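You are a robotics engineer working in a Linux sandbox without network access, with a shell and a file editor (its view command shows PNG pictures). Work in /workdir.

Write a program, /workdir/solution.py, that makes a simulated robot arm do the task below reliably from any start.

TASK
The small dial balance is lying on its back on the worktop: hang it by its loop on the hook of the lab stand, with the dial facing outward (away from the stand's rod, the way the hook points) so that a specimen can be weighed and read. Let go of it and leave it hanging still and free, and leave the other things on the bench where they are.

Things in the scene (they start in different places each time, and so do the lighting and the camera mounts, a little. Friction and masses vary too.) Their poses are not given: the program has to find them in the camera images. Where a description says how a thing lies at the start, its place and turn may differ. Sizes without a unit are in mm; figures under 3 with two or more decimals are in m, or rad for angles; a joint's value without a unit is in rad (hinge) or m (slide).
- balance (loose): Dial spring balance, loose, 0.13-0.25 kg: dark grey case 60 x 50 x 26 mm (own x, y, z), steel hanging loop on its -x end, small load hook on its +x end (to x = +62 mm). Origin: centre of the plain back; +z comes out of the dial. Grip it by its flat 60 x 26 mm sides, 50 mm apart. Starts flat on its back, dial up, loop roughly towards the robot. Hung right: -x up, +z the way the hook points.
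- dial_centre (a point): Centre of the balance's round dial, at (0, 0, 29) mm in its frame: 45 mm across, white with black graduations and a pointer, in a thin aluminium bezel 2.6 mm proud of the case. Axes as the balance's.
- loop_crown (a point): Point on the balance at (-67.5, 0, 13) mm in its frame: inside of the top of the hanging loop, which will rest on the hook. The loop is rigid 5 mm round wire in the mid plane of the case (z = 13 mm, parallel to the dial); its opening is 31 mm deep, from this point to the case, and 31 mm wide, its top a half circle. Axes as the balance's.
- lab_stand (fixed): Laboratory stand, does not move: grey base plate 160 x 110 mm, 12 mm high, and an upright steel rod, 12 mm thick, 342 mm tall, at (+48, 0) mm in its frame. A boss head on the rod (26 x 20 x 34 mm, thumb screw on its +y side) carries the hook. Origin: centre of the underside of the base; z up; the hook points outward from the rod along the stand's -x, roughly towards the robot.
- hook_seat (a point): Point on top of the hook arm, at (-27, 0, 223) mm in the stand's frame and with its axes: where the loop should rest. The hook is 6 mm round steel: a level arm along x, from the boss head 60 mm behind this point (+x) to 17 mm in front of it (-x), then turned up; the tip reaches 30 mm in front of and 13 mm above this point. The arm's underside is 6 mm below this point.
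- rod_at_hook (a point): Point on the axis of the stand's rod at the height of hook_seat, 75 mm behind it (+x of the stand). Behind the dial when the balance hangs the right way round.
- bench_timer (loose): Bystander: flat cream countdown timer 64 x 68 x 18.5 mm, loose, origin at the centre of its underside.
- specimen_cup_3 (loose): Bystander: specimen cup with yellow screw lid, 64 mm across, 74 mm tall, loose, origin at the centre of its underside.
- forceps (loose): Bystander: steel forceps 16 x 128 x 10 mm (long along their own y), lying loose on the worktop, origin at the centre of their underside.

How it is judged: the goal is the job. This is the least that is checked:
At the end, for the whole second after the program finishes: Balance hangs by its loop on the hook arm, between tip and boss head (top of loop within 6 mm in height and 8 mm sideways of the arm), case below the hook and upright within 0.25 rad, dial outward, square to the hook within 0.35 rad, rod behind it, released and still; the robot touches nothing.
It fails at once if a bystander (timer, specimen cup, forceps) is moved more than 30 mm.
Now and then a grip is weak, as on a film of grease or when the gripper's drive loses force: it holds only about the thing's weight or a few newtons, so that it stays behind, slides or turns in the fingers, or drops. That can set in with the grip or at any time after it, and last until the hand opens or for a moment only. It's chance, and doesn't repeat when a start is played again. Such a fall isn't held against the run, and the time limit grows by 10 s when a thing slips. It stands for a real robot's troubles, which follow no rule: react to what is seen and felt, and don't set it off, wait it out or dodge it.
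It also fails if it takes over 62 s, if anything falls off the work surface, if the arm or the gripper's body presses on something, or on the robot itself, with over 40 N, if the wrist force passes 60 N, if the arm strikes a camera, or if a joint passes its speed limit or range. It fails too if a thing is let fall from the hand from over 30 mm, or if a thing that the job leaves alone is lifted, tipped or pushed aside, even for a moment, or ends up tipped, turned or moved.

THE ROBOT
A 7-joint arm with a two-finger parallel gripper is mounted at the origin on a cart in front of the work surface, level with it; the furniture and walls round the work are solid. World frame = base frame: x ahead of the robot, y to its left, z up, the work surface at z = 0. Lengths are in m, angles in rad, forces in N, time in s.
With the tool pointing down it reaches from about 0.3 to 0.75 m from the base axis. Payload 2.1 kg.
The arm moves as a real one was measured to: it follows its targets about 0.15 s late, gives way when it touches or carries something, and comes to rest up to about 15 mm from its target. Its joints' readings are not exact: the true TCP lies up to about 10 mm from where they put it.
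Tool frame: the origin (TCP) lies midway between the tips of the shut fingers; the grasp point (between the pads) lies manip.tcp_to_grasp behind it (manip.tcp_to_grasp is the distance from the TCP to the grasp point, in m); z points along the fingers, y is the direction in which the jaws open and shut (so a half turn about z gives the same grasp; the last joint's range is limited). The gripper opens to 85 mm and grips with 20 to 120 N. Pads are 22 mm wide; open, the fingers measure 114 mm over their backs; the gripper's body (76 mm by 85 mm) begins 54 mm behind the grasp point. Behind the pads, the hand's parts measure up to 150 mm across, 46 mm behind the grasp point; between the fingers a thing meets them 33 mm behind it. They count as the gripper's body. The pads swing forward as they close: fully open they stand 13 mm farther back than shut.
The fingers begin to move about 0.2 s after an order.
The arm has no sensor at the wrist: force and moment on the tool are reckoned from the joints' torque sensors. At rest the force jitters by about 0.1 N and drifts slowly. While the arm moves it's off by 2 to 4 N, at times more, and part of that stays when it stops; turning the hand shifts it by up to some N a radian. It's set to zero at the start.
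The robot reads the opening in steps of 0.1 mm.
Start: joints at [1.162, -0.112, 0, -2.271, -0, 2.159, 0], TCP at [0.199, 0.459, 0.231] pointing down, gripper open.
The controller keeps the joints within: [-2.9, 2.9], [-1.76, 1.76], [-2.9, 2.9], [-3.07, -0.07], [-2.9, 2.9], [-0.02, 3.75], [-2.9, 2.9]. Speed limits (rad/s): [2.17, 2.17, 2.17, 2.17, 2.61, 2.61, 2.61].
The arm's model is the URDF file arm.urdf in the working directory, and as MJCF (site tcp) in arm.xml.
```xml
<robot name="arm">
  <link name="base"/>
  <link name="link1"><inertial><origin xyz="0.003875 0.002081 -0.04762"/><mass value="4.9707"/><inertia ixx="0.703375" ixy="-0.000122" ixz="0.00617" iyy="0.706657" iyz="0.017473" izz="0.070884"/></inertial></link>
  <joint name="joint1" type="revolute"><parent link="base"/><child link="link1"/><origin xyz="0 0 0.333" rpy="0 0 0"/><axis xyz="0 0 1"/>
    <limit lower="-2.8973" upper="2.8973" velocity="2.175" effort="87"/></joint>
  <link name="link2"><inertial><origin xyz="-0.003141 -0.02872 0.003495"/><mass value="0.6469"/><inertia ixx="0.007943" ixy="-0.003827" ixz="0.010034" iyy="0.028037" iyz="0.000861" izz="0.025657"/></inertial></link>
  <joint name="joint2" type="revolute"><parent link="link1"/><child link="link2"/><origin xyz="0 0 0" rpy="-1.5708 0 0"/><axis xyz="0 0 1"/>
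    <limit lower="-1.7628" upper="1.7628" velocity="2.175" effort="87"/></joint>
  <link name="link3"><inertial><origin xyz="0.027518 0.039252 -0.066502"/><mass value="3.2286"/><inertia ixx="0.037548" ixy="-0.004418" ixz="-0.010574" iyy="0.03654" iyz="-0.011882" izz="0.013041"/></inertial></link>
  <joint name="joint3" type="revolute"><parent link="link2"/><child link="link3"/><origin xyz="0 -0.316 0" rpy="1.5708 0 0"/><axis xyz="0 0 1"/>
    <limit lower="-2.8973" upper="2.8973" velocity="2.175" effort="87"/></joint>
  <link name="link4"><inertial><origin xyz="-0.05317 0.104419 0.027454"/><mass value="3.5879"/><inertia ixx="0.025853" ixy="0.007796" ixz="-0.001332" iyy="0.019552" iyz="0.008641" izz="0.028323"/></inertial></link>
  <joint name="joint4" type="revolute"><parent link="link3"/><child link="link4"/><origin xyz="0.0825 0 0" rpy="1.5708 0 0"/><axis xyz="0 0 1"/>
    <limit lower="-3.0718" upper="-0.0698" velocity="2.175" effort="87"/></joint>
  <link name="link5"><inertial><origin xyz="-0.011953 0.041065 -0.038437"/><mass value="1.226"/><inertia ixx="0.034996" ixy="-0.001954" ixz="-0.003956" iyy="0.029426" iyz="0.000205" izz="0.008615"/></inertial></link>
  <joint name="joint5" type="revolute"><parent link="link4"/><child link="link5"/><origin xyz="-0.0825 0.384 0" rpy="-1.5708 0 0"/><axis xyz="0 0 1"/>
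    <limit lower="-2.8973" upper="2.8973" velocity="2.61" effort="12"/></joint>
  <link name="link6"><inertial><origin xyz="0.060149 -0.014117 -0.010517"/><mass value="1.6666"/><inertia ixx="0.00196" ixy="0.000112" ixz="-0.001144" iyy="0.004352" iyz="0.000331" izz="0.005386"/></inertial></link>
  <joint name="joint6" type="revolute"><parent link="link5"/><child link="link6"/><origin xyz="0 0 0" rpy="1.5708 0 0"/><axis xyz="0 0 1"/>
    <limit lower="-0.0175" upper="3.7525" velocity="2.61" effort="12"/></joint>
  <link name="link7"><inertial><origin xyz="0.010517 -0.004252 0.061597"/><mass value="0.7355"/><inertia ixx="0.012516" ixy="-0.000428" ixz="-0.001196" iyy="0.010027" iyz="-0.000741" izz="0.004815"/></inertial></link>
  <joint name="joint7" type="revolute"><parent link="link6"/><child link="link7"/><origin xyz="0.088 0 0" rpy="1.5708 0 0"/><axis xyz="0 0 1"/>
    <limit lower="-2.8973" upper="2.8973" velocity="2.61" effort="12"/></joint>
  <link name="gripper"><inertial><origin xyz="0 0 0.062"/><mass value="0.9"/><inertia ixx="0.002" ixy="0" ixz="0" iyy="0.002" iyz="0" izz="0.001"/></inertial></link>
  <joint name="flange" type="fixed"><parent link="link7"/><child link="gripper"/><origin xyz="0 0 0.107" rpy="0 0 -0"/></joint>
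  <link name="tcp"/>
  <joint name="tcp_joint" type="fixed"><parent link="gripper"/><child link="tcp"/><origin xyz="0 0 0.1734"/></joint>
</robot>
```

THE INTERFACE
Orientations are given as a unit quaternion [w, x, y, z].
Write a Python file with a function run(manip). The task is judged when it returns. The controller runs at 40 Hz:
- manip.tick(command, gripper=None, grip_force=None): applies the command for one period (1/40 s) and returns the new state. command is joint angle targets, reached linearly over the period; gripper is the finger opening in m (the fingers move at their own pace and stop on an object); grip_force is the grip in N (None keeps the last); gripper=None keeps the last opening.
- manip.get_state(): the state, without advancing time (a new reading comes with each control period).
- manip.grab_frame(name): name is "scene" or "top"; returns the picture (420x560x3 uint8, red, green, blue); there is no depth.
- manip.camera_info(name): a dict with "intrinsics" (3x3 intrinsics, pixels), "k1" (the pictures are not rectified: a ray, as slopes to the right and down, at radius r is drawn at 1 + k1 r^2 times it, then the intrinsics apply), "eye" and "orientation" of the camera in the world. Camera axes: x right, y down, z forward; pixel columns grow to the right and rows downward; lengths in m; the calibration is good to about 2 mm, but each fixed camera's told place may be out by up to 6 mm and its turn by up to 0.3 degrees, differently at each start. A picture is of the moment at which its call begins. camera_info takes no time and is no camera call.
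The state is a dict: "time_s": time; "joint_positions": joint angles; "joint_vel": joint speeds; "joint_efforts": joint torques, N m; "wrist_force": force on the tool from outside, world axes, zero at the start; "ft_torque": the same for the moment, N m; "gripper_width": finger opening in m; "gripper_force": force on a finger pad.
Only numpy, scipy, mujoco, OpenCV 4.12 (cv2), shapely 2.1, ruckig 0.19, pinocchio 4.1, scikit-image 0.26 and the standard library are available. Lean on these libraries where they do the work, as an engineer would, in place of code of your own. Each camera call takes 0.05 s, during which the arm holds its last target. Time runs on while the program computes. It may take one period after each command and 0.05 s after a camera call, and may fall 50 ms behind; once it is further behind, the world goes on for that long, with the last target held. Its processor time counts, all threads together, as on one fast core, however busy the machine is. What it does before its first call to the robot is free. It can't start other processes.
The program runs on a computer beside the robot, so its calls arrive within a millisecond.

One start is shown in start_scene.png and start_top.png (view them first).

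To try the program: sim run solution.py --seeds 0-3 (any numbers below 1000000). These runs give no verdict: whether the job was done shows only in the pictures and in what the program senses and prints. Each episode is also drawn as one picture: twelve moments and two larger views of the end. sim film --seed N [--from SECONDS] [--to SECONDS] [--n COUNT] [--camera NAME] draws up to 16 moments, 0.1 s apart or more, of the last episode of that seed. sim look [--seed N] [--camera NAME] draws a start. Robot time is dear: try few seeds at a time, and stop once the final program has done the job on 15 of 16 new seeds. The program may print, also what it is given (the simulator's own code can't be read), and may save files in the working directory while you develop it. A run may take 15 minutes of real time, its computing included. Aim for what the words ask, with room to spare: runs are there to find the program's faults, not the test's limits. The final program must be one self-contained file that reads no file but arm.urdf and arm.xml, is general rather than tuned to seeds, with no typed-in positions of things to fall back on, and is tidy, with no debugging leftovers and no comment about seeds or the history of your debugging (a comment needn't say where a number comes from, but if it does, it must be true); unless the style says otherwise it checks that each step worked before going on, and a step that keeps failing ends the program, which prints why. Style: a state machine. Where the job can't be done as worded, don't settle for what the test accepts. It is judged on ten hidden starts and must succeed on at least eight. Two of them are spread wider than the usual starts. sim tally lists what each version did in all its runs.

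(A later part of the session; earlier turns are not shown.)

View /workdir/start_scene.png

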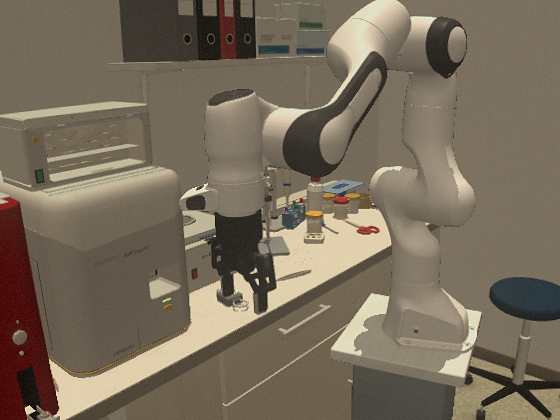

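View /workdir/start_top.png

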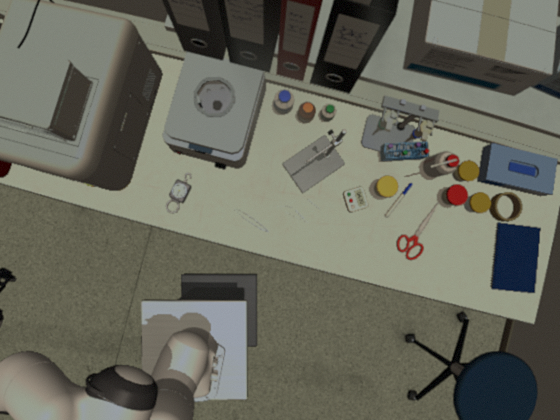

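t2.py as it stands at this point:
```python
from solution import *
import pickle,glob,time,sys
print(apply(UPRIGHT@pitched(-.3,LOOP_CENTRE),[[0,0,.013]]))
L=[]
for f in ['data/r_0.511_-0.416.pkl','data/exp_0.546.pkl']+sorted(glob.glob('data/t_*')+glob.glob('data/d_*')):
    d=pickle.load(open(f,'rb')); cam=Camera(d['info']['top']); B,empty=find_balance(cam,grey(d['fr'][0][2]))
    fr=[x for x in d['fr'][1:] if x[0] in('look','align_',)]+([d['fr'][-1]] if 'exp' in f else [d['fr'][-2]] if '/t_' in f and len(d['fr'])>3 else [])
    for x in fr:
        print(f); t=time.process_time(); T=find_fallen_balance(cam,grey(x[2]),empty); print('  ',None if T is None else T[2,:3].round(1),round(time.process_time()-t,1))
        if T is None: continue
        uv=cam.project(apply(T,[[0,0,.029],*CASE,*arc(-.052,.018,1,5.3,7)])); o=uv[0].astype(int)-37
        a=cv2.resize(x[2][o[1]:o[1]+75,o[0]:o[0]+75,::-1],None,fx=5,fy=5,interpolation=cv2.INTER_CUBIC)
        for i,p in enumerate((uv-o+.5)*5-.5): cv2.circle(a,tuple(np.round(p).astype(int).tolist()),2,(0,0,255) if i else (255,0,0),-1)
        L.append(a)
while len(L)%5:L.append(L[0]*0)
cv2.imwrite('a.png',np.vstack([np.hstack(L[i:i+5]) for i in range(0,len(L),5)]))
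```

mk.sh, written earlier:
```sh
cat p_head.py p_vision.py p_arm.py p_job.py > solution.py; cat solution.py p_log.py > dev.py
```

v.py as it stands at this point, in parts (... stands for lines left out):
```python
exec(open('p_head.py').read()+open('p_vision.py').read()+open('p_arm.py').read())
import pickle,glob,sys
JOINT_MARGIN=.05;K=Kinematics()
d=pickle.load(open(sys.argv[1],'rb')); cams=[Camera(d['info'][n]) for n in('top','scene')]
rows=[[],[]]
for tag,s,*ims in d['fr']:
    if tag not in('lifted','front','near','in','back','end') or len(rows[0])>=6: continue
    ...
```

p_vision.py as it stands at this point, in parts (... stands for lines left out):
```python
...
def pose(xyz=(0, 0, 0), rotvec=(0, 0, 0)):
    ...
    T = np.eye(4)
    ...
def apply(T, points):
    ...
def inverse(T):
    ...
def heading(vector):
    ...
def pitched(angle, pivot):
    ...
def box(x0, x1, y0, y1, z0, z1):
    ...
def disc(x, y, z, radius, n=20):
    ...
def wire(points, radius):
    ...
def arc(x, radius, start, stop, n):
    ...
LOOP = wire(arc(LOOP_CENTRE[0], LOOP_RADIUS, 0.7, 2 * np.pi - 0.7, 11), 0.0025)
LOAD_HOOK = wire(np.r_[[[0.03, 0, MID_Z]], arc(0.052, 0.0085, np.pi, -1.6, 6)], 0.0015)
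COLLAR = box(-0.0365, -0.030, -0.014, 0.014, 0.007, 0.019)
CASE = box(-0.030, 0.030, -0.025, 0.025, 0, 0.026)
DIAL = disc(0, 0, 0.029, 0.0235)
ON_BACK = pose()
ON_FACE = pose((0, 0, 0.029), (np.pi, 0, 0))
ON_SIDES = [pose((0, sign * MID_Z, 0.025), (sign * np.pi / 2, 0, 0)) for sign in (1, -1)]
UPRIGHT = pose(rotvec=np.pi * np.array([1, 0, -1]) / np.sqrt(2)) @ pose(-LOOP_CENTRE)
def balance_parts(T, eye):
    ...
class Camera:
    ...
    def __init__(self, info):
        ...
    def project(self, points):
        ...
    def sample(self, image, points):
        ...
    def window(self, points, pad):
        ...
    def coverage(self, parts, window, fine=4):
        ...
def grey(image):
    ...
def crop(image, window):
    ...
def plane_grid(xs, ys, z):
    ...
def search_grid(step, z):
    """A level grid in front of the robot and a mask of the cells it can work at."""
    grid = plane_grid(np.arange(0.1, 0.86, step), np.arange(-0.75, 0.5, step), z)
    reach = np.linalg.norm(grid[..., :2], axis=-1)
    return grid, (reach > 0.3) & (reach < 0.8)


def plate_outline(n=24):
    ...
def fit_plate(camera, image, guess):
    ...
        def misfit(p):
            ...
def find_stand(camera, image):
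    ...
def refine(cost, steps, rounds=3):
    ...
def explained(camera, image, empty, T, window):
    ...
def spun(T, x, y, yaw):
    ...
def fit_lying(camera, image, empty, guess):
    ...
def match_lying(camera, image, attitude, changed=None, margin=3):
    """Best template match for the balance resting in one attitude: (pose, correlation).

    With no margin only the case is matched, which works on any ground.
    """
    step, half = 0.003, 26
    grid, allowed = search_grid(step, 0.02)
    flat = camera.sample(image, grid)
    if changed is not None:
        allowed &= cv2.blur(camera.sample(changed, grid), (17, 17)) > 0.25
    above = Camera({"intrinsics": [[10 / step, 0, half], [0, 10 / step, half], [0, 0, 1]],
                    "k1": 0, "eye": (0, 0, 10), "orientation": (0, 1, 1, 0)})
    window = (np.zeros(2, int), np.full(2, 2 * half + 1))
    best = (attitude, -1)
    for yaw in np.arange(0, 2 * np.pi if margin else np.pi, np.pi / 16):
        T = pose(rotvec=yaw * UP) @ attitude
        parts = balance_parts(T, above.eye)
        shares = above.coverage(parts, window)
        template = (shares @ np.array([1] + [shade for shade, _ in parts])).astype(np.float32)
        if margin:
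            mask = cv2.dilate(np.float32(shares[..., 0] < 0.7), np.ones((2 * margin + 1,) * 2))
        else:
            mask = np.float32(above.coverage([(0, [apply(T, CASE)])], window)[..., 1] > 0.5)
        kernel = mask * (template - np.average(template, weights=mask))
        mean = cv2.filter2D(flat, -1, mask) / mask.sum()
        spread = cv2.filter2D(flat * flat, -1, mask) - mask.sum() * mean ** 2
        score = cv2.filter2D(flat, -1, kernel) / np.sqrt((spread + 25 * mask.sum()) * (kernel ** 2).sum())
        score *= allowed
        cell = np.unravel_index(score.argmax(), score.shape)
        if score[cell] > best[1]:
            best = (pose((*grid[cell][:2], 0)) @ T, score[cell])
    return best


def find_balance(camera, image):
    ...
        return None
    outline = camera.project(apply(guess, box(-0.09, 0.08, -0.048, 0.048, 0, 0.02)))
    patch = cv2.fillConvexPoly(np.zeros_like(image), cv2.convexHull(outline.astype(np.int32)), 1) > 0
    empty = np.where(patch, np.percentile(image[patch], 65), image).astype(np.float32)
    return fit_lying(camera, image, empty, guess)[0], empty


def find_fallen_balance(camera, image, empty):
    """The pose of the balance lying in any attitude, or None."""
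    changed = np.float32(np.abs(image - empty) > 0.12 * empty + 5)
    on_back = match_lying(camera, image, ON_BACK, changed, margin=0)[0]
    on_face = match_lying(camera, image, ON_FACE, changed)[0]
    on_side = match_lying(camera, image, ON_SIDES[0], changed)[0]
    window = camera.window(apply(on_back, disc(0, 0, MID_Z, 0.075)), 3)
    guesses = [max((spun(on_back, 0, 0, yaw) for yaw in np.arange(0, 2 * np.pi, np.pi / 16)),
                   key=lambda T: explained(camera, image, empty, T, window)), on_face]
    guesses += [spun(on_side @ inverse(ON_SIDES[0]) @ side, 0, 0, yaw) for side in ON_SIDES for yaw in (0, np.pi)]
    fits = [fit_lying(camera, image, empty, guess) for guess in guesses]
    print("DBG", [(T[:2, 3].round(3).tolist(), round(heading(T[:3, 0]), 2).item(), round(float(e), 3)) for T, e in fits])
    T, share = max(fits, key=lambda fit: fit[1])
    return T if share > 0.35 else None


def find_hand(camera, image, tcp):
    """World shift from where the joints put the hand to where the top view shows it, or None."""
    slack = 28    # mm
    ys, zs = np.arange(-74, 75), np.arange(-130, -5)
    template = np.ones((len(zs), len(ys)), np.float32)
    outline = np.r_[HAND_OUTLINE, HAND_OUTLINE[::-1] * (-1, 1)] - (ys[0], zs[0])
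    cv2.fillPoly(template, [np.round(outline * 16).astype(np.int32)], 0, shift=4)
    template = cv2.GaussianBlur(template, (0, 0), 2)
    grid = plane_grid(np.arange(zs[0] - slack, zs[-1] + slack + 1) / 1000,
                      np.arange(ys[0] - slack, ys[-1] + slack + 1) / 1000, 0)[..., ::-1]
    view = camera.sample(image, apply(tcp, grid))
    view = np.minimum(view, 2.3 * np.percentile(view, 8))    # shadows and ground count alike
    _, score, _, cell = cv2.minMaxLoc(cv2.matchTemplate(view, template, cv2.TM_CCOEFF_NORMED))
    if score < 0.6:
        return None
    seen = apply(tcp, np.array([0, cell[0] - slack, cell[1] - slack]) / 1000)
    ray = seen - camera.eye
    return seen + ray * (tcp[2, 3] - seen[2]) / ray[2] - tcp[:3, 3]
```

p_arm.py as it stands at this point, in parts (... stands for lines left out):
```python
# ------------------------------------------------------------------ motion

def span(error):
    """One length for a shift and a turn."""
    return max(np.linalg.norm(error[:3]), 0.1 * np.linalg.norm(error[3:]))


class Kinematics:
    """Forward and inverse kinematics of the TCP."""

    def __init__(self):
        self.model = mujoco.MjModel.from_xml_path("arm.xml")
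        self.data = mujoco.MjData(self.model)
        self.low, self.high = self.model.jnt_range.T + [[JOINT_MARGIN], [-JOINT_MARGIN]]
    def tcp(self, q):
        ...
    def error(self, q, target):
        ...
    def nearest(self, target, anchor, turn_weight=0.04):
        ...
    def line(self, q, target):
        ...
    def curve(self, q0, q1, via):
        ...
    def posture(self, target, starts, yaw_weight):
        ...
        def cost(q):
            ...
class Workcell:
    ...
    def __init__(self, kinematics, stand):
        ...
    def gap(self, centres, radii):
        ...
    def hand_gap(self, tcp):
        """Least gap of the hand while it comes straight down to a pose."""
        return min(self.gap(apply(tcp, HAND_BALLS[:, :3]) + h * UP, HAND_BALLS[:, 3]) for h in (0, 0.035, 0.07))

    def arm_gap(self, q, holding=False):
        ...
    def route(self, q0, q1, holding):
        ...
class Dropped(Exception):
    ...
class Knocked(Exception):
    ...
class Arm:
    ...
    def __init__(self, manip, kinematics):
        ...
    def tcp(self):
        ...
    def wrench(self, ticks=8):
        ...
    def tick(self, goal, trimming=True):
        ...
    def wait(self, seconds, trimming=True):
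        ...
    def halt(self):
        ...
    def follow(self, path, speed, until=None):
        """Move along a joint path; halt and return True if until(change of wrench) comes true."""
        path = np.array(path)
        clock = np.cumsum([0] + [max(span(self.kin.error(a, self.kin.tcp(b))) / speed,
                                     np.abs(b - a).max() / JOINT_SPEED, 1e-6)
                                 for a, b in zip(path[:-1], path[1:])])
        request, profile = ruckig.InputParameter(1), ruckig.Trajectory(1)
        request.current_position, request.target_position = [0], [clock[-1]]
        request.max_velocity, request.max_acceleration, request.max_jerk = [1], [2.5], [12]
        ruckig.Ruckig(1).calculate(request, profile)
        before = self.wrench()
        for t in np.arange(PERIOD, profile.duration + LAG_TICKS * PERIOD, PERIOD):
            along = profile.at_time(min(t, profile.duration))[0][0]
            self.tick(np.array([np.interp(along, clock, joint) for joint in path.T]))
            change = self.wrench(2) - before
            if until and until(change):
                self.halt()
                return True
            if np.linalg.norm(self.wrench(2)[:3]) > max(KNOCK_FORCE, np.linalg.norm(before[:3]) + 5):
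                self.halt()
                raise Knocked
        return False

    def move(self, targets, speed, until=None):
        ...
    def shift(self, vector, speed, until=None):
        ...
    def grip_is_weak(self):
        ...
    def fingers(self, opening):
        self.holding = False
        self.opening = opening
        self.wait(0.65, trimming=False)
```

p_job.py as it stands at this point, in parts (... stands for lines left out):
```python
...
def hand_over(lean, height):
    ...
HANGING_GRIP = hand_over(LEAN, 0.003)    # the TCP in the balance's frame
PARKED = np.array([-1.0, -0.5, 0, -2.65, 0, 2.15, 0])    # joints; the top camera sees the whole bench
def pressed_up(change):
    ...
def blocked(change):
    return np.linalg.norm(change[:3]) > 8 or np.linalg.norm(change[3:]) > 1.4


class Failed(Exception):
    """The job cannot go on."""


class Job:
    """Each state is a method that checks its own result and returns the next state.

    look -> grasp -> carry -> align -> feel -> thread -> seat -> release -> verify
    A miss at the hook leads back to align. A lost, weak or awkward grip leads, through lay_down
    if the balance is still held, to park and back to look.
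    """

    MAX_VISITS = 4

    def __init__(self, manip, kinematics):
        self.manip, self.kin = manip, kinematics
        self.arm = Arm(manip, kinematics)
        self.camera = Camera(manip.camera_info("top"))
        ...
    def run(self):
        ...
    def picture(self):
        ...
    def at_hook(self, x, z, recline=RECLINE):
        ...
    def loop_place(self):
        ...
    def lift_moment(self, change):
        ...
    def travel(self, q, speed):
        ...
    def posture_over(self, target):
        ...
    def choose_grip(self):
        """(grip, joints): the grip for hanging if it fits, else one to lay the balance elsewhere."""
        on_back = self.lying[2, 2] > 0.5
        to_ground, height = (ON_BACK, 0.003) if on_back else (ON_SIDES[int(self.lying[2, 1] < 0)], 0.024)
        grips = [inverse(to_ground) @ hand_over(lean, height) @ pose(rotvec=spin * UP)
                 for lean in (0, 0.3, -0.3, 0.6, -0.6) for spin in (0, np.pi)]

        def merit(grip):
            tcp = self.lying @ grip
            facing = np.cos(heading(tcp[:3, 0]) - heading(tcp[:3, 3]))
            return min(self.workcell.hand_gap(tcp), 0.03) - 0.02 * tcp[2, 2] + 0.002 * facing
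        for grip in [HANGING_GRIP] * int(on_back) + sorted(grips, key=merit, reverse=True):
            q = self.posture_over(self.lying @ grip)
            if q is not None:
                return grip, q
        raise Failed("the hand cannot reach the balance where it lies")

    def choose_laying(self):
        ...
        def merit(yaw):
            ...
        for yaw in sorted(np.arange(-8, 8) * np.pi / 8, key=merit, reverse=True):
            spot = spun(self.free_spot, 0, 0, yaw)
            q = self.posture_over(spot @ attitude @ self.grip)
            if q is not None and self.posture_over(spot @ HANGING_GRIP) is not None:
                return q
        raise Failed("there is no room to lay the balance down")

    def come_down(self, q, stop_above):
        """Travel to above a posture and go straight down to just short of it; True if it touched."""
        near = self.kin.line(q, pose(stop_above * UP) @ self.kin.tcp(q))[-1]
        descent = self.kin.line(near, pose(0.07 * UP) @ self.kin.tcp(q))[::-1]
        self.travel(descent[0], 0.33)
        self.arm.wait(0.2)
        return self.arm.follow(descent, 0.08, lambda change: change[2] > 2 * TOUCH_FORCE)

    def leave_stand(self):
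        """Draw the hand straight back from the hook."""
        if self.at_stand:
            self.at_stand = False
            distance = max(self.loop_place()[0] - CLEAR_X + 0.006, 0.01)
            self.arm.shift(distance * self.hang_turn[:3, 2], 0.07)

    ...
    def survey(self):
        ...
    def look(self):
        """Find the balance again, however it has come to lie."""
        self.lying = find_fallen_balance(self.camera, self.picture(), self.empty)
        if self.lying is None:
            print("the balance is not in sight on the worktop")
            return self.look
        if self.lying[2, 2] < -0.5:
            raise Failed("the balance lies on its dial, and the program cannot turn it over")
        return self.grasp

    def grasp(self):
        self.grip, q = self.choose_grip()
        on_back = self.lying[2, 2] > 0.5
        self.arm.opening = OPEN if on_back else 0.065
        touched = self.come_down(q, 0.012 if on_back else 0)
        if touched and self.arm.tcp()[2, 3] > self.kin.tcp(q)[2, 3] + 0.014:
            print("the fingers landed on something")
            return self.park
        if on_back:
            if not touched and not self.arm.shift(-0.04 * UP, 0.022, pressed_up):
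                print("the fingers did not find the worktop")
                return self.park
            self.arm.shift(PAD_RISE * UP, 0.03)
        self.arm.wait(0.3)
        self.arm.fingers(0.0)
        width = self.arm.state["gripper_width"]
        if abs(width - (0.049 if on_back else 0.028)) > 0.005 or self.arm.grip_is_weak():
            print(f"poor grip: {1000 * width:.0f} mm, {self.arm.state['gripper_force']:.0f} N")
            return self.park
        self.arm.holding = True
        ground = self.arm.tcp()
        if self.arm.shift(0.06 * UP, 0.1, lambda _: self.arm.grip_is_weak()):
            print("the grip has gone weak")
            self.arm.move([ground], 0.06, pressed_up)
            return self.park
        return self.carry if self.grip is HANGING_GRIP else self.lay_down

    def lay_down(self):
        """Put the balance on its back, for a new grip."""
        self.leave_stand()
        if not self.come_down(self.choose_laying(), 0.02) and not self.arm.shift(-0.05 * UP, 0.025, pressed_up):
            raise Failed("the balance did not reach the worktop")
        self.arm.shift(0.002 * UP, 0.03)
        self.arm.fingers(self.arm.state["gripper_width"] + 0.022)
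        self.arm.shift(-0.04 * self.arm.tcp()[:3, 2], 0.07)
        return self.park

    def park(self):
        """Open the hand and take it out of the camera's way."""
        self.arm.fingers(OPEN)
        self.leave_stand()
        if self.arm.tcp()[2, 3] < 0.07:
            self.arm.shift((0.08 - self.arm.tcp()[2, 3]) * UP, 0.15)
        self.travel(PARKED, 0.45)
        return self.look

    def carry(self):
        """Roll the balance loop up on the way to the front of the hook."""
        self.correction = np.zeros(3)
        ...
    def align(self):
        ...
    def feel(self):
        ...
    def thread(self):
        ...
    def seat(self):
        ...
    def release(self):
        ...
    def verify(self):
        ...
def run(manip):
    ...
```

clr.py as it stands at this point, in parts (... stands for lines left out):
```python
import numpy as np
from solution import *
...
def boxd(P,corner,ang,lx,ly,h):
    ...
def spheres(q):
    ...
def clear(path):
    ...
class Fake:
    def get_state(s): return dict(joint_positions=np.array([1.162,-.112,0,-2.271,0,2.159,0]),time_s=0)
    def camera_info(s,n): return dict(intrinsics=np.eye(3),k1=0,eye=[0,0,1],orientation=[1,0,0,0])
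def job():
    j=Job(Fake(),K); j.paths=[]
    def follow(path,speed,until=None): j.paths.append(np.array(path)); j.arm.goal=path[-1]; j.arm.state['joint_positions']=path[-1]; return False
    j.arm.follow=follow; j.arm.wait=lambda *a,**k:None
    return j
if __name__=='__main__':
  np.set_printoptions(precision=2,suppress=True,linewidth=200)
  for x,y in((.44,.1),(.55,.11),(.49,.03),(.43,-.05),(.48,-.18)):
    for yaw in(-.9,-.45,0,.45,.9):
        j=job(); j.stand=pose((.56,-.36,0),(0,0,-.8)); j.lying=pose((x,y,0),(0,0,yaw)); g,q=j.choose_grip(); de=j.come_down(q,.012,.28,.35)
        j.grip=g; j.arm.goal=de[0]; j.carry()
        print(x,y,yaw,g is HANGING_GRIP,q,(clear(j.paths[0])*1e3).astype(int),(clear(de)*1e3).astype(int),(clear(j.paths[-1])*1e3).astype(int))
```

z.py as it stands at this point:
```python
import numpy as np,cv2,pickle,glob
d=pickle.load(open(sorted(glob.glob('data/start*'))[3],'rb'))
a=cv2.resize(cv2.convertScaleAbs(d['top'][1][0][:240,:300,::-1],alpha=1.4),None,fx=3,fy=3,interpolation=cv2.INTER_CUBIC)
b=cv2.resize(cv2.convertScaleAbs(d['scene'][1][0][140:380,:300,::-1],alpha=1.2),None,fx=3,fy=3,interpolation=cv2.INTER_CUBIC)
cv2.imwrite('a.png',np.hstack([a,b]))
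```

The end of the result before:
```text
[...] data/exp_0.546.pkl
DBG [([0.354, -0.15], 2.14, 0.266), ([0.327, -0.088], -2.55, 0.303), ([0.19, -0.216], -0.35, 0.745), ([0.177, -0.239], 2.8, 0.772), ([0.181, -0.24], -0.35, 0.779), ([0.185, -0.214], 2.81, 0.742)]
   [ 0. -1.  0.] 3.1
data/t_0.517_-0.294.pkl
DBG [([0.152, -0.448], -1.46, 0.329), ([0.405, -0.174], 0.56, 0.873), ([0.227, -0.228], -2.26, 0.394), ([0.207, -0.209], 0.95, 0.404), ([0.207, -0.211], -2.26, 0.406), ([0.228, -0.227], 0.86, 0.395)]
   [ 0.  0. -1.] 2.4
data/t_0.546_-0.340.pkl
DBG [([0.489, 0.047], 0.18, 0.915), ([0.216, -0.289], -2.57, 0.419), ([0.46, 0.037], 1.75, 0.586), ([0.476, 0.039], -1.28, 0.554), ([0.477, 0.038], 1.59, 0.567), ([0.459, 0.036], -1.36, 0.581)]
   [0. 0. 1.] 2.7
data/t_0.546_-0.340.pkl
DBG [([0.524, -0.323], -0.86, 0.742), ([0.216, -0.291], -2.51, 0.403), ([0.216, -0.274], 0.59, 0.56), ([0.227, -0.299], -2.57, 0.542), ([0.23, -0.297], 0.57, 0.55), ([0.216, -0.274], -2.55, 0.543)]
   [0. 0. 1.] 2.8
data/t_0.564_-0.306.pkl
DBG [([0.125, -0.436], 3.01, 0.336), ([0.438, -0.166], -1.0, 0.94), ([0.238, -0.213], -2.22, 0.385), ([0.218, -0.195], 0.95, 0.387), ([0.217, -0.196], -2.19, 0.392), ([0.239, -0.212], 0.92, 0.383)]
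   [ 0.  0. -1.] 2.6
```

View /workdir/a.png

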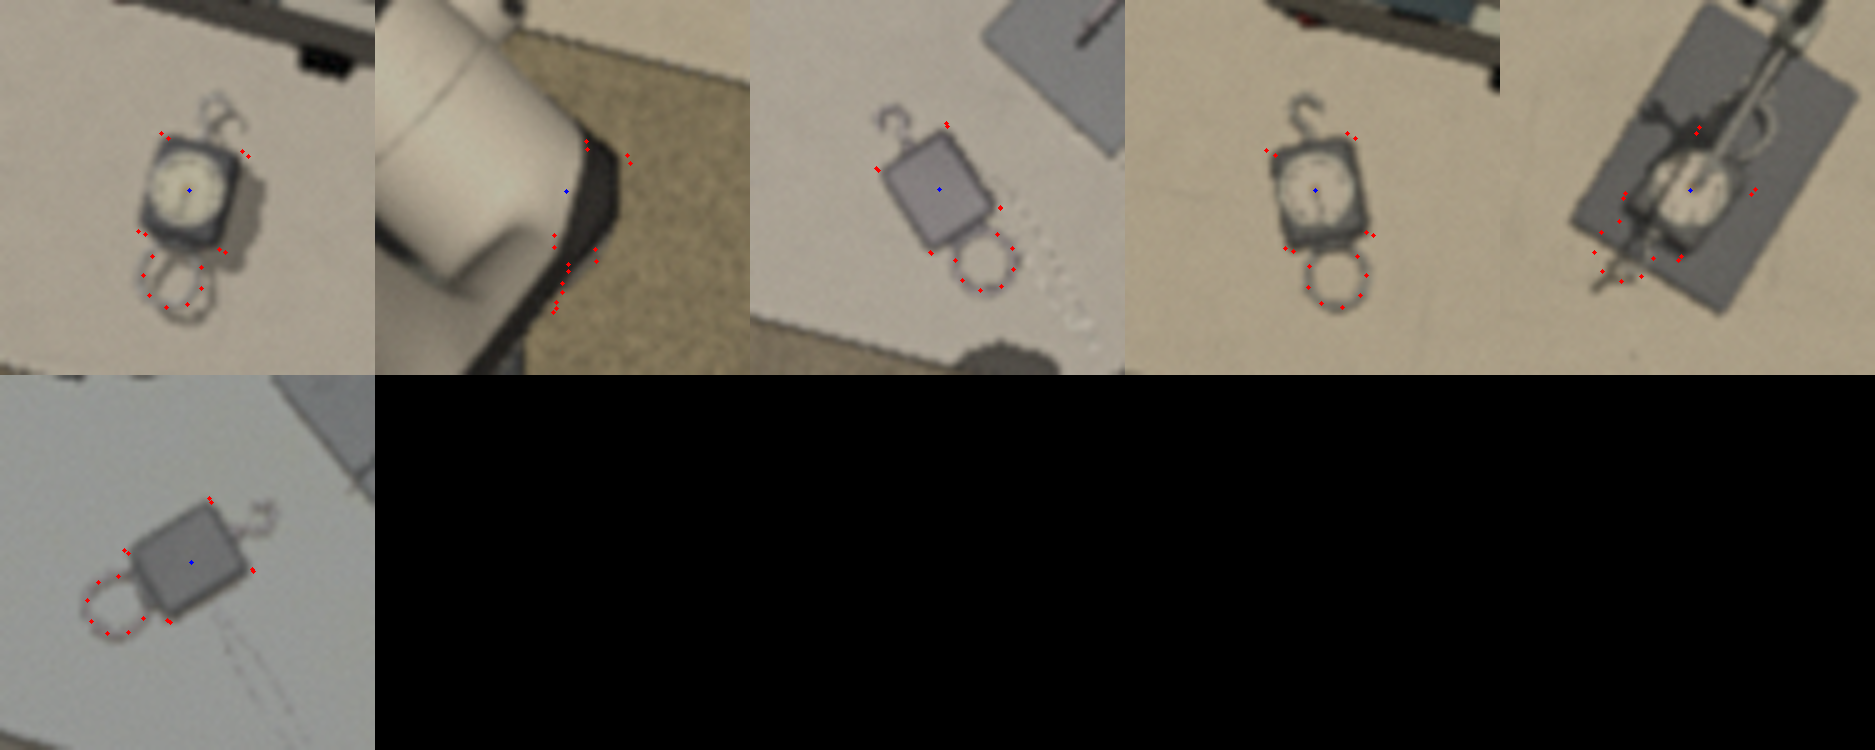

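```bash
cd /workdir; python3 - <<'E'
s=open('p_vision.py').read()
a=s.index("def find_fallen_balance("); b=s.index("def find_hand(")
s=s[:a]+'''def find_fallen_balance(camera, image, empty):
    """The pose of the balance lying in any attitude, or None."""
    changed = np.clip(np.abs(image - empty) / (0.2 * empty + 5), 0, 1)
    dial, score = match_lying(camera, image, ON_BACK, changed, margin=0)
    print("DBG dial", dial[:2, 3].round(3), round(float(score), 2))
    if score > 0.55:
        window = camera.window(apply(dial, disc(0, 0, MID_Z, 0.075)), 3)
        ring = arc(LOOP_CENTRE[0], LOOP_RADIUS, 1, 2 * np.pi - 1, 24)[None]

        def merit(T):    # on the stand's plate the loop shows only as a ring of slight change
            return explained(camera, image, empty, T, window) + 0.4 * camera.sample(changed, apply(T, ring)).mean()
        guess = max((spun(dial, 0, 0, yaw) for yaw in np.arange(0, 2 * np.pi, np.pi / 24)), key=merit)
        T, share = fit_lying(camera, image, empty, guess)
        print("DBG", T[:2, 3].round(3), round(heading(guess[:3, 0]), 2), round(heading(T[:3, 0]), 2), share)
        if share > 0.45:
            return T
    on_side = match_lying(camera, image, ON_SIDES[0], changed)[0] @ inverse(ON_SIDES[0])
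    guesses = [spun(on_side @ side, 0, 0, yaw) for side in ON_SIDES for yaw in (0, np.pi)]
    guesses.append(match_lying(camera, image, ON_FACE, changed)[0])
    fits = [fit_lying(camera, image, empty, guess) for guess in guesses]
    print("DBG", [(T[:2, 3].round(3).tolist(), round(heading(T[:3, 0]), 2).item(), round(float(e), 3)) for T, e in fits])
    T, share = max(fits, key=lambda fit: fit[1])
    return T if share > 0.45 else None


'''+s[b:]
s=s.replace("np.arange(0.1, 0.86, step), np.arange(-0.75, 0.5, step)","np.arange(0.18, 0.86, step), np.arange(-0.75, 0.45, step)").replace("(reach > 0.3) & (reach < 0.8)","(grid[..., 0] > 0.29) & (reach < 0.8)").replace("(17, 17)) > 0.25","(17, 17)) > 0.3")
open('p_vision.py','w').write(s)
E
sh mk.sh; OMP_NUM_THREADS=1 python3 t2.py
cat > h_drop.py <<'E'
TAG='d'
def HOOK(j):
    tick=j.arm.tick; carry=j.carry; st={}
    def c():
        if 't0' not in st: st['t0']=j.arm.state['time_s']+WHEN[int(round(j.stand[0,3]*1000))]
        return carry()
    c.__name__='carry'; j.carry=c
    def t(goal,trimming=True):
        now=j.arm.state['time_s']; keep=j.arm.opening
        if 't0' in st and st['t0']<now<st['t0']+.35: j.arm.opening=.053
        try: tick(goal,trimming)
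        finally: j.arm.opening=keep
    j.arm.tick=t
E
(cat dev.py h_drop.py; echo "WHEN={488:1.3,533:3.0,545:5.5,555:99}") > e.py; sim run e.py --seeds 5,7,8,9 | grep -v -E "printed"
```

```text
[[-1.53670507e-02 -5.63257204e-18 -4.96774974e-02]]
data/r_0.511_-0.416.pkl
DBG dial [0.471 0.   ] 0.83
DBG [ 0.47  -0.004] -0.13 -0.24 0.7216960124929857
   [0. 0. 1.] 0.6
data/exp_0.546.pkl
DBG dial [ 0.324 -0.156] 0.73
DBG [ 0.324 -0.163] 2.23 2.24 0.2206174546354902
DBG [([0.308, -0.081], 1.13, 0.517), ([0.333, -0.094], -2.04, 0.508), ([0.333, -0.093], 1.1, 0.516), ([0.309, -0.082], -2.04, 0.511), ([0.326, -0.088], -2.52, 0.306)]
   [0. 1. 0.] 2.2
data/t_0.517_-0.294.pkl
DBG dial [ 0.402 -0.174] 0.61
DBG [ 0.404 -0.174] 0.59 0.57 0.8753983944273345
   [0. 0. 1.] 0.4
data/t_0.546_-0.340.pkl
DBG dial [0.489 0.048] 0.89
DBG [0.489 0.047] 0.2 0.18 0.915282962606759
   [0. 0. 1.] 0.5
data/t_0.546_-0.340.pkl
DBG dial [ 0.525 -0.324] 0.85
DBG [ 0.524 -0.323] 2.49 2.46 0.7450147429451006
   [0. 0. 1.] 0.5
data/t_0.564_-0.306.pkl
DBG dial [ 0.438 -0.165] 0.45
DBG [([0.44, -0.163], -0.92, 0.586), ([0.418, -0.177], 2.26, 0.588), ([0.419, -0.178], -0.91, 0.599), ([0.438, -0.16], 2.25, 0.574), ([0.437, -0.166], -1.0, 0.939)]
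   [ 0.  0. -1.] 1.7
seed 5: stopped at 62.00 s: out of time (62.0 s, 2.0 s of it while the program computed)
  peaks (forces smoothed over 0.04 s; joint_speed as a share of its limit): {'wrist_N': 13.75, 'joint_speed': 0.67}
      0.0 s  survey
      0.0 s  grasp
     10.3 s  carry
    the balance slipped out of the fingers
     12.5 s  park
     15.1 s  look
    DBG dial [ 0.438 -0.231] 0.9
    DBG [ 0.438 -0.229] 1.83 1.85 0.7938720976125708
     15.1 s  grasp
     23.8 s  lay_down
     30.8 s  park
     34.9 s  look
    DBG dial [ 0.444 -0.066] 0.89
    DBG [ 0.445 -0.064] 0.98 0.92 0.9144993663947527
     34.9 s  grasp
    the grip has gone weak
     43.2 s  park
     47.0 s  look
    DBG dial [ 0.441 -0.06 ] 0.87
    DBG [ 0.44  -0.061] 0.85 0.9 0.9207390268565083
     47.0 s  grasp
     56.2 s  carry
     58.8 s  align
    DBG shift [0. 0. 0.]
     59.1 s  feel
    data/d_0.488_-0.257.pkl yaw -0.91 bal [ 0.452 -0.066] -0.66
seed 7: ran (19.5 s, 0.97 s of it while the program computed)
  peaks (forces smoothed over 0.04 s; joint_speed as a share of its limit): {'wrist_N': 10.1, 'joint_speed': 0.62}
      0.0 s  survey
      0.0 s  grasp
      9.9 s  carry
     11.8 s  align
    DBG shift [-0.  2.  0.]
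     12.1 s  feel
    the balance slipped out of the fingers
     13.8 s  park
     17.9 s  look
    DBG dial [ 0.516 -0.252] 0.84
    DBG [ 0.516 -0.252] 2.03 2.09 0.7396546819644743
     17.9 s  grasp
    giving up: the hand cannot reach the balance where it lies
    data/d_0.533_-0.274.pkl yaw -0.93 bal [0.472 0.051] 0.21
seed 8: ran (23.05 s, 0.97 s of it while the program computed)
  peaks (forces smoothed over 0.04 s; joint_speed as a share of its limit): {'wrist_N': 9.59, 'joint_speed': 0.63}
      0.0 s  survey
      0.0 s  grasp
     10.4 s  carry
     13.0 s  align
    DBG shift [2.2 0.8 0. ]
     13.3 s  feel
    the loop did not feel the hook
    the balance slipped out of the fingers
     16.8 s  park
     21.5 s  look
    DBG dial [ 0.54  -0.393] 0.84
    DBG [ 0.538 -0.391] 2.55 2.51 0.7101009258487453
     21.5 s  grasp
    giving up: the hand cannot reach the balance where it lies
    data/d_0.545_-0.360.pkl yaw -0.66 bal [ 0.487 -0.139] -0.42
seed 9: ran (30.88 s, 0.83 s of it while the program computed)
  peaks (forces smoothed over 0.04 s; joint_speed as a share of its limit): {'wrist_N': 12.74, 'joint_speed': 0.62}
      0.0 s  survey
      0.0 s  grasp
     10.2 s  carry
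     13.1 s  align
    DBG shift [4.6 8.7 0. ]
     13.5 s  feel
    DBG under [ 1.45354508  1.18221089 -0.50343297]
     19.3 s  thread
     23.7 s  seat
    DBG seat [ 4.70971509 -0.81781265 -1.20127851]
     25.6 s  release
     28.0 s  verify
    done
    data/d_0.555_-0.315.pkl yaw -0.66 bal [0.52  0.059] 0.73
seed 5 drawn, picture: /workdir/pics/film_40_5.png
seed 7 drawn, picture: /workdir/pics/film_40_7.png
seed 8 drawn, picture: /workdir/pics/film_40_8.png
seed 9 drawn, picture: /workdir/pics/film_40_9.png
4 run
```

```bash
cd /workdir; python3 - <<'E'
s=open('p_vision.py').read()
s=s.replace("if score > 0.55:","if score > 0.7:")
open('p_vision.py','w').write(s)
s=open('p_arm.py').read()
s=s.replace('''class Kinematics:''','''def way_out(tcp):
    """Direction in which a hand leaves the worktop: straight up, or backwards if it leans far."""
    return UP if tcp[2, 2] < -0.9 else -tcp[:3, 2]


class Kinematics:''')
s=s.replace('''comes straight down to a pose."""
        return min(self.gap(apply(tcp, HAND_BALLS[:, :3]) + h * UP, HAND_BALLS[:, 3]) for h in (0, 0.035, 0.07))''','''comes down to a pose."""
        centres = apply(tcp, HAND_BALLS[:, :3])
        return min(self.gap(centres + d * way_out(tcp), HAND_BALLS[:, 3]) for d in (0, 0.03, 0.06))''')
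s=s.replace("        request.max_velocity, request.max_acceleration, request.max_jerk = [1], [2.5], [12]","        pickup = np.clip(0.35 / speed, 2.5, 6)\n        request.max_velocity, request.max_acceleration, request.max_jerk = [1], [pickup], [6 * pickup]")
s=s.replace("self.wait(0.65,","self.wait(0.6,")
open('p_arm.py','w').write(s)
s=open('p_job.py').read()
s=s.replace("to_ground, height = (ON_BACK, 0.003) if on_back else (ON_SIDES[int(self.lying[2, 1] < 0)], 0.024)","to_ground, height = (ON_BACK, 0.007) if on_back else (ON_SIDES[int(self.lying[2, 1] < 0)], 0.024)")
s=s.replace("(0, 0.3, -0.3, 0.6, -0.6)","(0, 0.3, -0.3, 0.55, -0.55, 0.75, -0.75, 0.9, -0.9)")
s=s.replace("0.03) - 0.02 * tcp[2, 2]","0.025) - 0.04 * tcp[2, 2]")
a=s.index("    def come_down("); b=s.index("    def leave_stand(")
s=s[:a]+'''    def come_down(self, q, stop_short):
        """Travel to above a posture and go down to just short of it; True if the hand touched."""
        target = self.kin.tcp(q)
        near = self.kin.line(q, pose(stop_short * way_out(target)) @ target)[-1]
        descent = self.kin.line(near, pose(0.06 * way_out(target)) @ target)[::-1]
        self.travel(descent[0], 0.33)
        self.arm.wait(0.15)
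        return self.arm.follow(descent, 0.07, lambda change: change[2] > 2 * TOUCH_FORCE)

'''+s[b:]
a=s.index("    def grasp("); b=s.index("    def park(")
s=s[:a]+'''    def grasp(self):
        """Take the balance and lift it; for the hanging grip the fingers first feel the worktop."""
        self.grip, q = self.choose_grip()
        on_back, to_hang = self.lying[2, 2] > 0.5, self.grip is HANGING_GRIP
        self.arm.opening = OPEN if on_back else 0.065
        touched = self.come_down(q, 0.008 if to_hang else 0)
        if touched and self.arm.tcp()[2, 3] > self.kin.tcp(q)[2, 3] + 0.014:
            print("the fingers landed on something")
            return self.park
        if to_hang and not touched and not self.arm.shift(-0.04 * UP, 0.024, pressed_up):
            print("the fingers did not find the worktop")
            return self.park
        if to_hang or touched:
            self.arm.shift(PAD_RISE * UP, 0.03)
        self.arm.wait(0.2)
        self.arm.fingers(0.0)
        width = self.arm.state["gripper_width"]
        if abs(width - (0.049 if on_back else 0.028)) > 0.005 or self.arm.grip_is_weak():
            print(f"poor grip: {1000 * width:.0f} mm, {self.arm.state['gripper_force']:.0f} N")
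            return self.park
        self.arm.holding = True
        ground = self.arm.tcp()
        if self.arm.shift(0.06 * way_out(ground), 0.1, lambda _: self.arm.grip_is_weak()):
            print("the grip has gone weak")
            self.arm.move([ground], 0.06, pressed_up)
            return self.park
        return self.carry if to_hang else self.lay_down

    def lay_down(self):
        """Put the balance on its back, for a new grip."""
        self.leave_stand()
        if not self.come_down(self.choose_laying(), 0.015) and not self.arm.shift(-0.05 * UP, 0.025, pressed_up):
            raise Failed("the balance did not reach the worktop")
        laid = self.arm.tcp() @ inverse(self.grip)
        sure = self.grip is not HANGING_GRIP and laid[2, 2] > 0.95 and not self.arm.grip_is_weak()
        self.arm.shift(0.002 * UP, 0.03)
        self.arm.fingers(self.arm.state["gripper_width"] + 0.025)
        self.arm.shift(-0.055 * self.arm.tcp()[:3, 2], 0.09)
        if not sure:
            return self.park
        self.lying = pose((*laid[:2, 3], 0), heading(laid[:3, 0]) * UP)
        return self.grasp

'''+s[b:]
s=s.replace('''        if self.arm.tcp()[2, 3] < 0.07:
            self.arm.shift((0.08 - self.arm.tcp()[2, 3]) * UP, 0.15)''','''        if self.arm.tcp()[2, 3] < 0.045:
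            self.arm.shift(0.06 * way_out(self.arm.tcp()), 0.15)''')
s=s.replace('''cannot turn it over")
''','''cannot turn it over")
        if np.all(np.abs(apply(inverse(self.stand) @ self.lying, CASE_CENTRE)[:2]) < PLATE[:2] / 2):
            self.lying = pose(PLATE[2] * UP) @ self.lying
''')
s=s.replace("MAX_VISITS = 4","MAX_VISITS = 5")
open('p_job.py','w').write(s)
s=open('clr.py').read()
s=s[:s.index("if __name__")]
open('clr.py','w').write(s)
E
sh mk.sh; cat > t3.py <<'E'
from clr import *
import time
np.set_printoptions(precision=2,suppress=True,linewidth=200)
def gaps(j): return [int(1e3*min(j.workcell.arm_gap(q) for q in p)) for p in j.paths]
for S,F in((pose((.533,-.274,0),(0,0,-.93)),pose((.472,.051,0),(0,0,.21))),(pose((.545,-.36,0),(0,0,-.66)),pose((.487,-.139,0),(0,0,-.42))),(pose((.58,-.335,0),(0,0,-1.05)),pose((.543,.098,0),(0,0,.55)))):
  for x,y,yaw in((-.07,0,3.1),(-.03,0,2.95),(-.03,0,3.5),(0,0,3.1),(.02,-.03,3.2),(.02,.03,3.2),(-.02,0,2.3)):
    j=job(); j.stand=S; j.workcell=Workcell(K,S); j.free_spot=F; j.lying=S@pose((x,y,.012),(0,0,yaw)); j.arm.goal=PARKED
    t=time.process_time()
    try:
        g,q=j.choose_grip(); j.grip=g; t1=time.process_time(); j.come_down(q,0); j.arm.goal=j.paths[-1][0]; j.arm.holding=True
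        q2=j.choose_laying(); t2=time.process_time(); j.come_down(q2,0); j.arm.goal=j.paths[-1][0]; j.arm.holding=False
        j.lying=K.tcp(q2)@inverse(g); g3,q3=j.choose_grip(); j.come_down(q3,0); j.grip=g3; j.arm.goal=j.paths[-1][0]; j.arm.holding=True; j.carry()
        print((x,y,yaw),'lean %.2f'%np.arcsin(g[0,2]),q,'yaw %.1f'%heading(j.lying[:3,0]),q2,q3,gaps(j),'%.1f %.1f'%(t1-t,t2-t1))
    except Failed as e: print((x,y,yaw),e)
E
OMP_NUM_THREADS=1 python3 t3.py
```

```text
(-0.07, 0, 3.1) lean -0.55 [-0.02  0.52 -0.04 -2.34  1.4   3.56 -0.53] yaw 2.2 [ 0.26  0.3  -0.03 -2.48 -1.31  2.62  2.42] [-0.02  0.38  0.03 -2.28  0.43  2.42 -2.53] [34, 19, 34, 40, 26, 45, 54] 0.1 0.1
(-0.03, 0, 2.95) the hand cannot reach the balance where it lies
(-0.03, 0, 3.5) lean -0.55 [-0.33  0.47 -0.04 -2.5   0.25  3.53 -0.05] yaw 2.2 [ 0.26  0.3  -0.03 -2.48 -1.31  2.62  2.42] [-0.02  0.38  0.03 -2.28  0.43  2.42 -2.53] [35, 27, 35, 40, 26, 45, 54] 0.1 0.1
(0, 0, 3.1) lean -0.75 [ 0.31  0.73 -0.5  -2.37  0.66  3.59  0.29] yaw 2.6 [ 1.22  0.72 -0.59 -2.65  0.87  3.61  0.52] [ 0.    0.42  0.03 -2.2   0.25  2.32 -2.74] [18, 17, 18, 60, 58, 35, 54] 0.1 0.2
(0.02, -0.03, 3.2) lean -0.75 [-0.58  0.48  0.05 -2.17 -2.33  2.81  2.59] yaw 2.6 [ 1.22  0.72 -0.59 -2.65  0.87  3.61  0.52] [ 0.    0.42  0.03 -2.2   0.25  2.32 -2.74] [39, 15, 39, 60, 58, 35, 54] 0.1 0.2
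(0.02, 0.03, 3.2) the hand cannot reach the balance where it lies
(-0.02, 0, 2.3) the hand cannot reach the balance where it lies
(-0.07, 0, 3.1) there is no room to lay the balance down
(-0.03, 0, 2.95) there is no room to lay the balance down
(-0.03, 0, 3.5) there is no room to lay the balance down
(0, 0, 3.1) there is no room to lay the balance down
(0.02, -0.03, 3.2) there is no room to lay the balance down
(0.02, 0.03, 3.2) the hand cannot reach the balance where it lies
(-0.02, 0, 2.3) there is no room to lay the balance down
(-0.07, 0, 3.1) there is no room to lay the balance down
(-0.03, 0, 2.95) there is no room to lay the balance down
(-0.03, 0, 3.5) there is no room to lay the balance down
(0, 0, 3.1) there is no room to lay the balance down
(0.02, -0.03, 3.2) there is no room to lay the balance down
(0.02, 0.03, 3.2) the hand cannot reach the balance where it lies
(-0.02, 0, 2.3) the hand cannot reach the balance where it lies
```

```bash
cd /workdir; cat > t4.py <<'E'
from clr import *
np.set_printoptions(precision=2,suppress=True,linewidth=200)
S=pose((.533,-.274,0),(0,0,-.93))
j=job(); j.stand=S; W=j.workcell=Workcell(K,S)
for x,y,yaw in((-.03,0,2.95),(.02,.03,3.2),(-.02,0,2.3)):
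  for lean in(-.3,-.55,-.75,-.9,.55,.9):
    T=S@pose((x,y,.012),(0,0,yaw))@hand_over(lean,.007)@pose(rotvec=np.pi*UP)
    b=heading(T[:3,3]); roll=np.angle(np.exp(1j*(b-heading(np.cross(UP,T[:3,1])))))
    q=K.posture(T,np.array([(b,.2,0,-2.4,be,2.7,roll-be) for be in(0,-1,1)]),30)
    C=apply(T,HAND_BALLS[:,:3]); g=[W.gap(C[i:i+1],HAND_BALLS[i,3]) for i in range(len(C))]
    print((x,y,yaw),lean,round(W.hand_gap(T),3),np.argmin(g),round(W.arm_gap(q),3),round(span(K.error(q,T)),4),q)
import pickle,glob
out=[]
for f in sorted(glob.glob('data/start*')):
    c,im=pickle.load(open(f,'rb'))['top']; cam=Camera(c); B,e=find_balance(cam,grey(im[0]))
    grid,_=search_grid(.003,0); flat=cam.sample(e,grid); bare=np.abs(flat/cv2.medianBlur(flat.astype(np.uint8),15)-1)<.045
    bare&=np.abs(flat/cam.sample(e,B[None,None,:3,3])[0,0]-1)<.15
    D=cv2.distanceTransform(bare.astype(np.uint8),cv2.DIST_L2,3)*.003
    o=cv2.cvtColor(flat.astype(np.uint8),8); o[~bare,2]=255; o[D>.07,1]=255; out.append(cv2.resize(o[::-1,::-1][40:,30:330],None,fx=2,fy=2))
cv2.imwrite('a.png',np.vstack([np.hstack(out[i:i+3]) for i in range(0,12,3)]))
E
OMP_NUM_THREADS=1 python3 t4.py
```

View /workdir/a.png

```text
(-0.03, 0, 2.95) -0.3 -0.032 9 -0.021 0.0 [-0.39  0.41 -0.07 -2.29 -0.66  2.88  1.29]
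(-0.03, 0, 2.95) -0.55 0.011 8 0.018 0.0 [-0.4   0.41 -0.04 -2.27 -1.51  2.82  2.12]
(-0.03, 0, 2.95) -0.75 0.008 3 0.013 0.0 [ 0.31  0.73 -0.35 -2.24  1.36  3.61 -0.21]
(-0.03, 0, 2.95) -0.9 0.009 3 0.01 0.0 [-0.27  0.45 -0.02 -2.31 -2.    2.47  2.7 ]
(-0.03, 0, 2.95) 0.55 -0.033 7 -0.032 0.0 [-0.58  0.75  0.02 -1.58  0.28  1.85  0.41]
(-0.03, 0, 2.95) 0.9 -0.032 6 -0.032 0.0 [-0.65  1.1   0.03 -1.07  0.36  1.35  0.42]
(0.02, 0.03, 3.2) -0.3 -0.026 9 -0.023 0.0 [-0.44  0.51 -0.02 -2.14 -0.47  2.9   0.86]
(0.02, 0.03, 3.2) -0.55 -0.014 8 -0.012 0.0 [ 0.2   0.64 -0.49 -2.26  0.54  3.29  0.18]
(0.02, 0.03, 3.2) -0.75 -0.002 8 0.005 0.0 [ 0.14  0.72 -0.34 -2.27  0.69  3.61  0.09]
(0.02, 0.03, 3.2) -0.9 -0.002 1 0.01 0.0 [-0.39  0.53  0.01 -2.15 -2.32  2.61  2.71]
(0.02, 0.03, 3.2) 0.55 -0.009 6 -0.024 0.0 [-0.53  1.02  0.01 -1.1   0.17  1.59  0.3 ]
(0.02, 0.03, 3.2) 0.9 -0.004 4 -0.023 0.0261 [-0.65  1.42  0.32 -0.47  0.01  1.1   0.41]
(-0.02, 0, 2.3) -0.3 -0.017 8 -0.014 0.0 [-0.34  0.47 -0.06 -2.13 -0.53  2.59  1.84]
(-0.02, 0, 2.3) -0.55 0.0 7 0.003 0.0 [-0.26  0.5  -0.05 -2.09 -0.89  2.45  2.21]
(-0.02, 0, 2.3) -0.75 -0.027 9 -0.022 0.0 [-0.18  0.56 -0.06 -2.05 -1.06  2.29  2.4 ]
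(-0.02, 0, 2.3) -0.9 -0.037 9 -0.037 0.0 [-0.12  0.62 -0.06 -2.01 -1.15  2.16  2.51]
(-0.02, 0, 2.3) 0.55 -0.022 3 -0.022 0.0 [-0.67  0.62  0.04 -1.85  0.57  2.14  0.75]
(-0.02, 0, 2.3) 0.9 -0.016 2 -0.016 0.0 [-0.79  0.82  0.06 -1.63  0.72  1.8   0.62]
```

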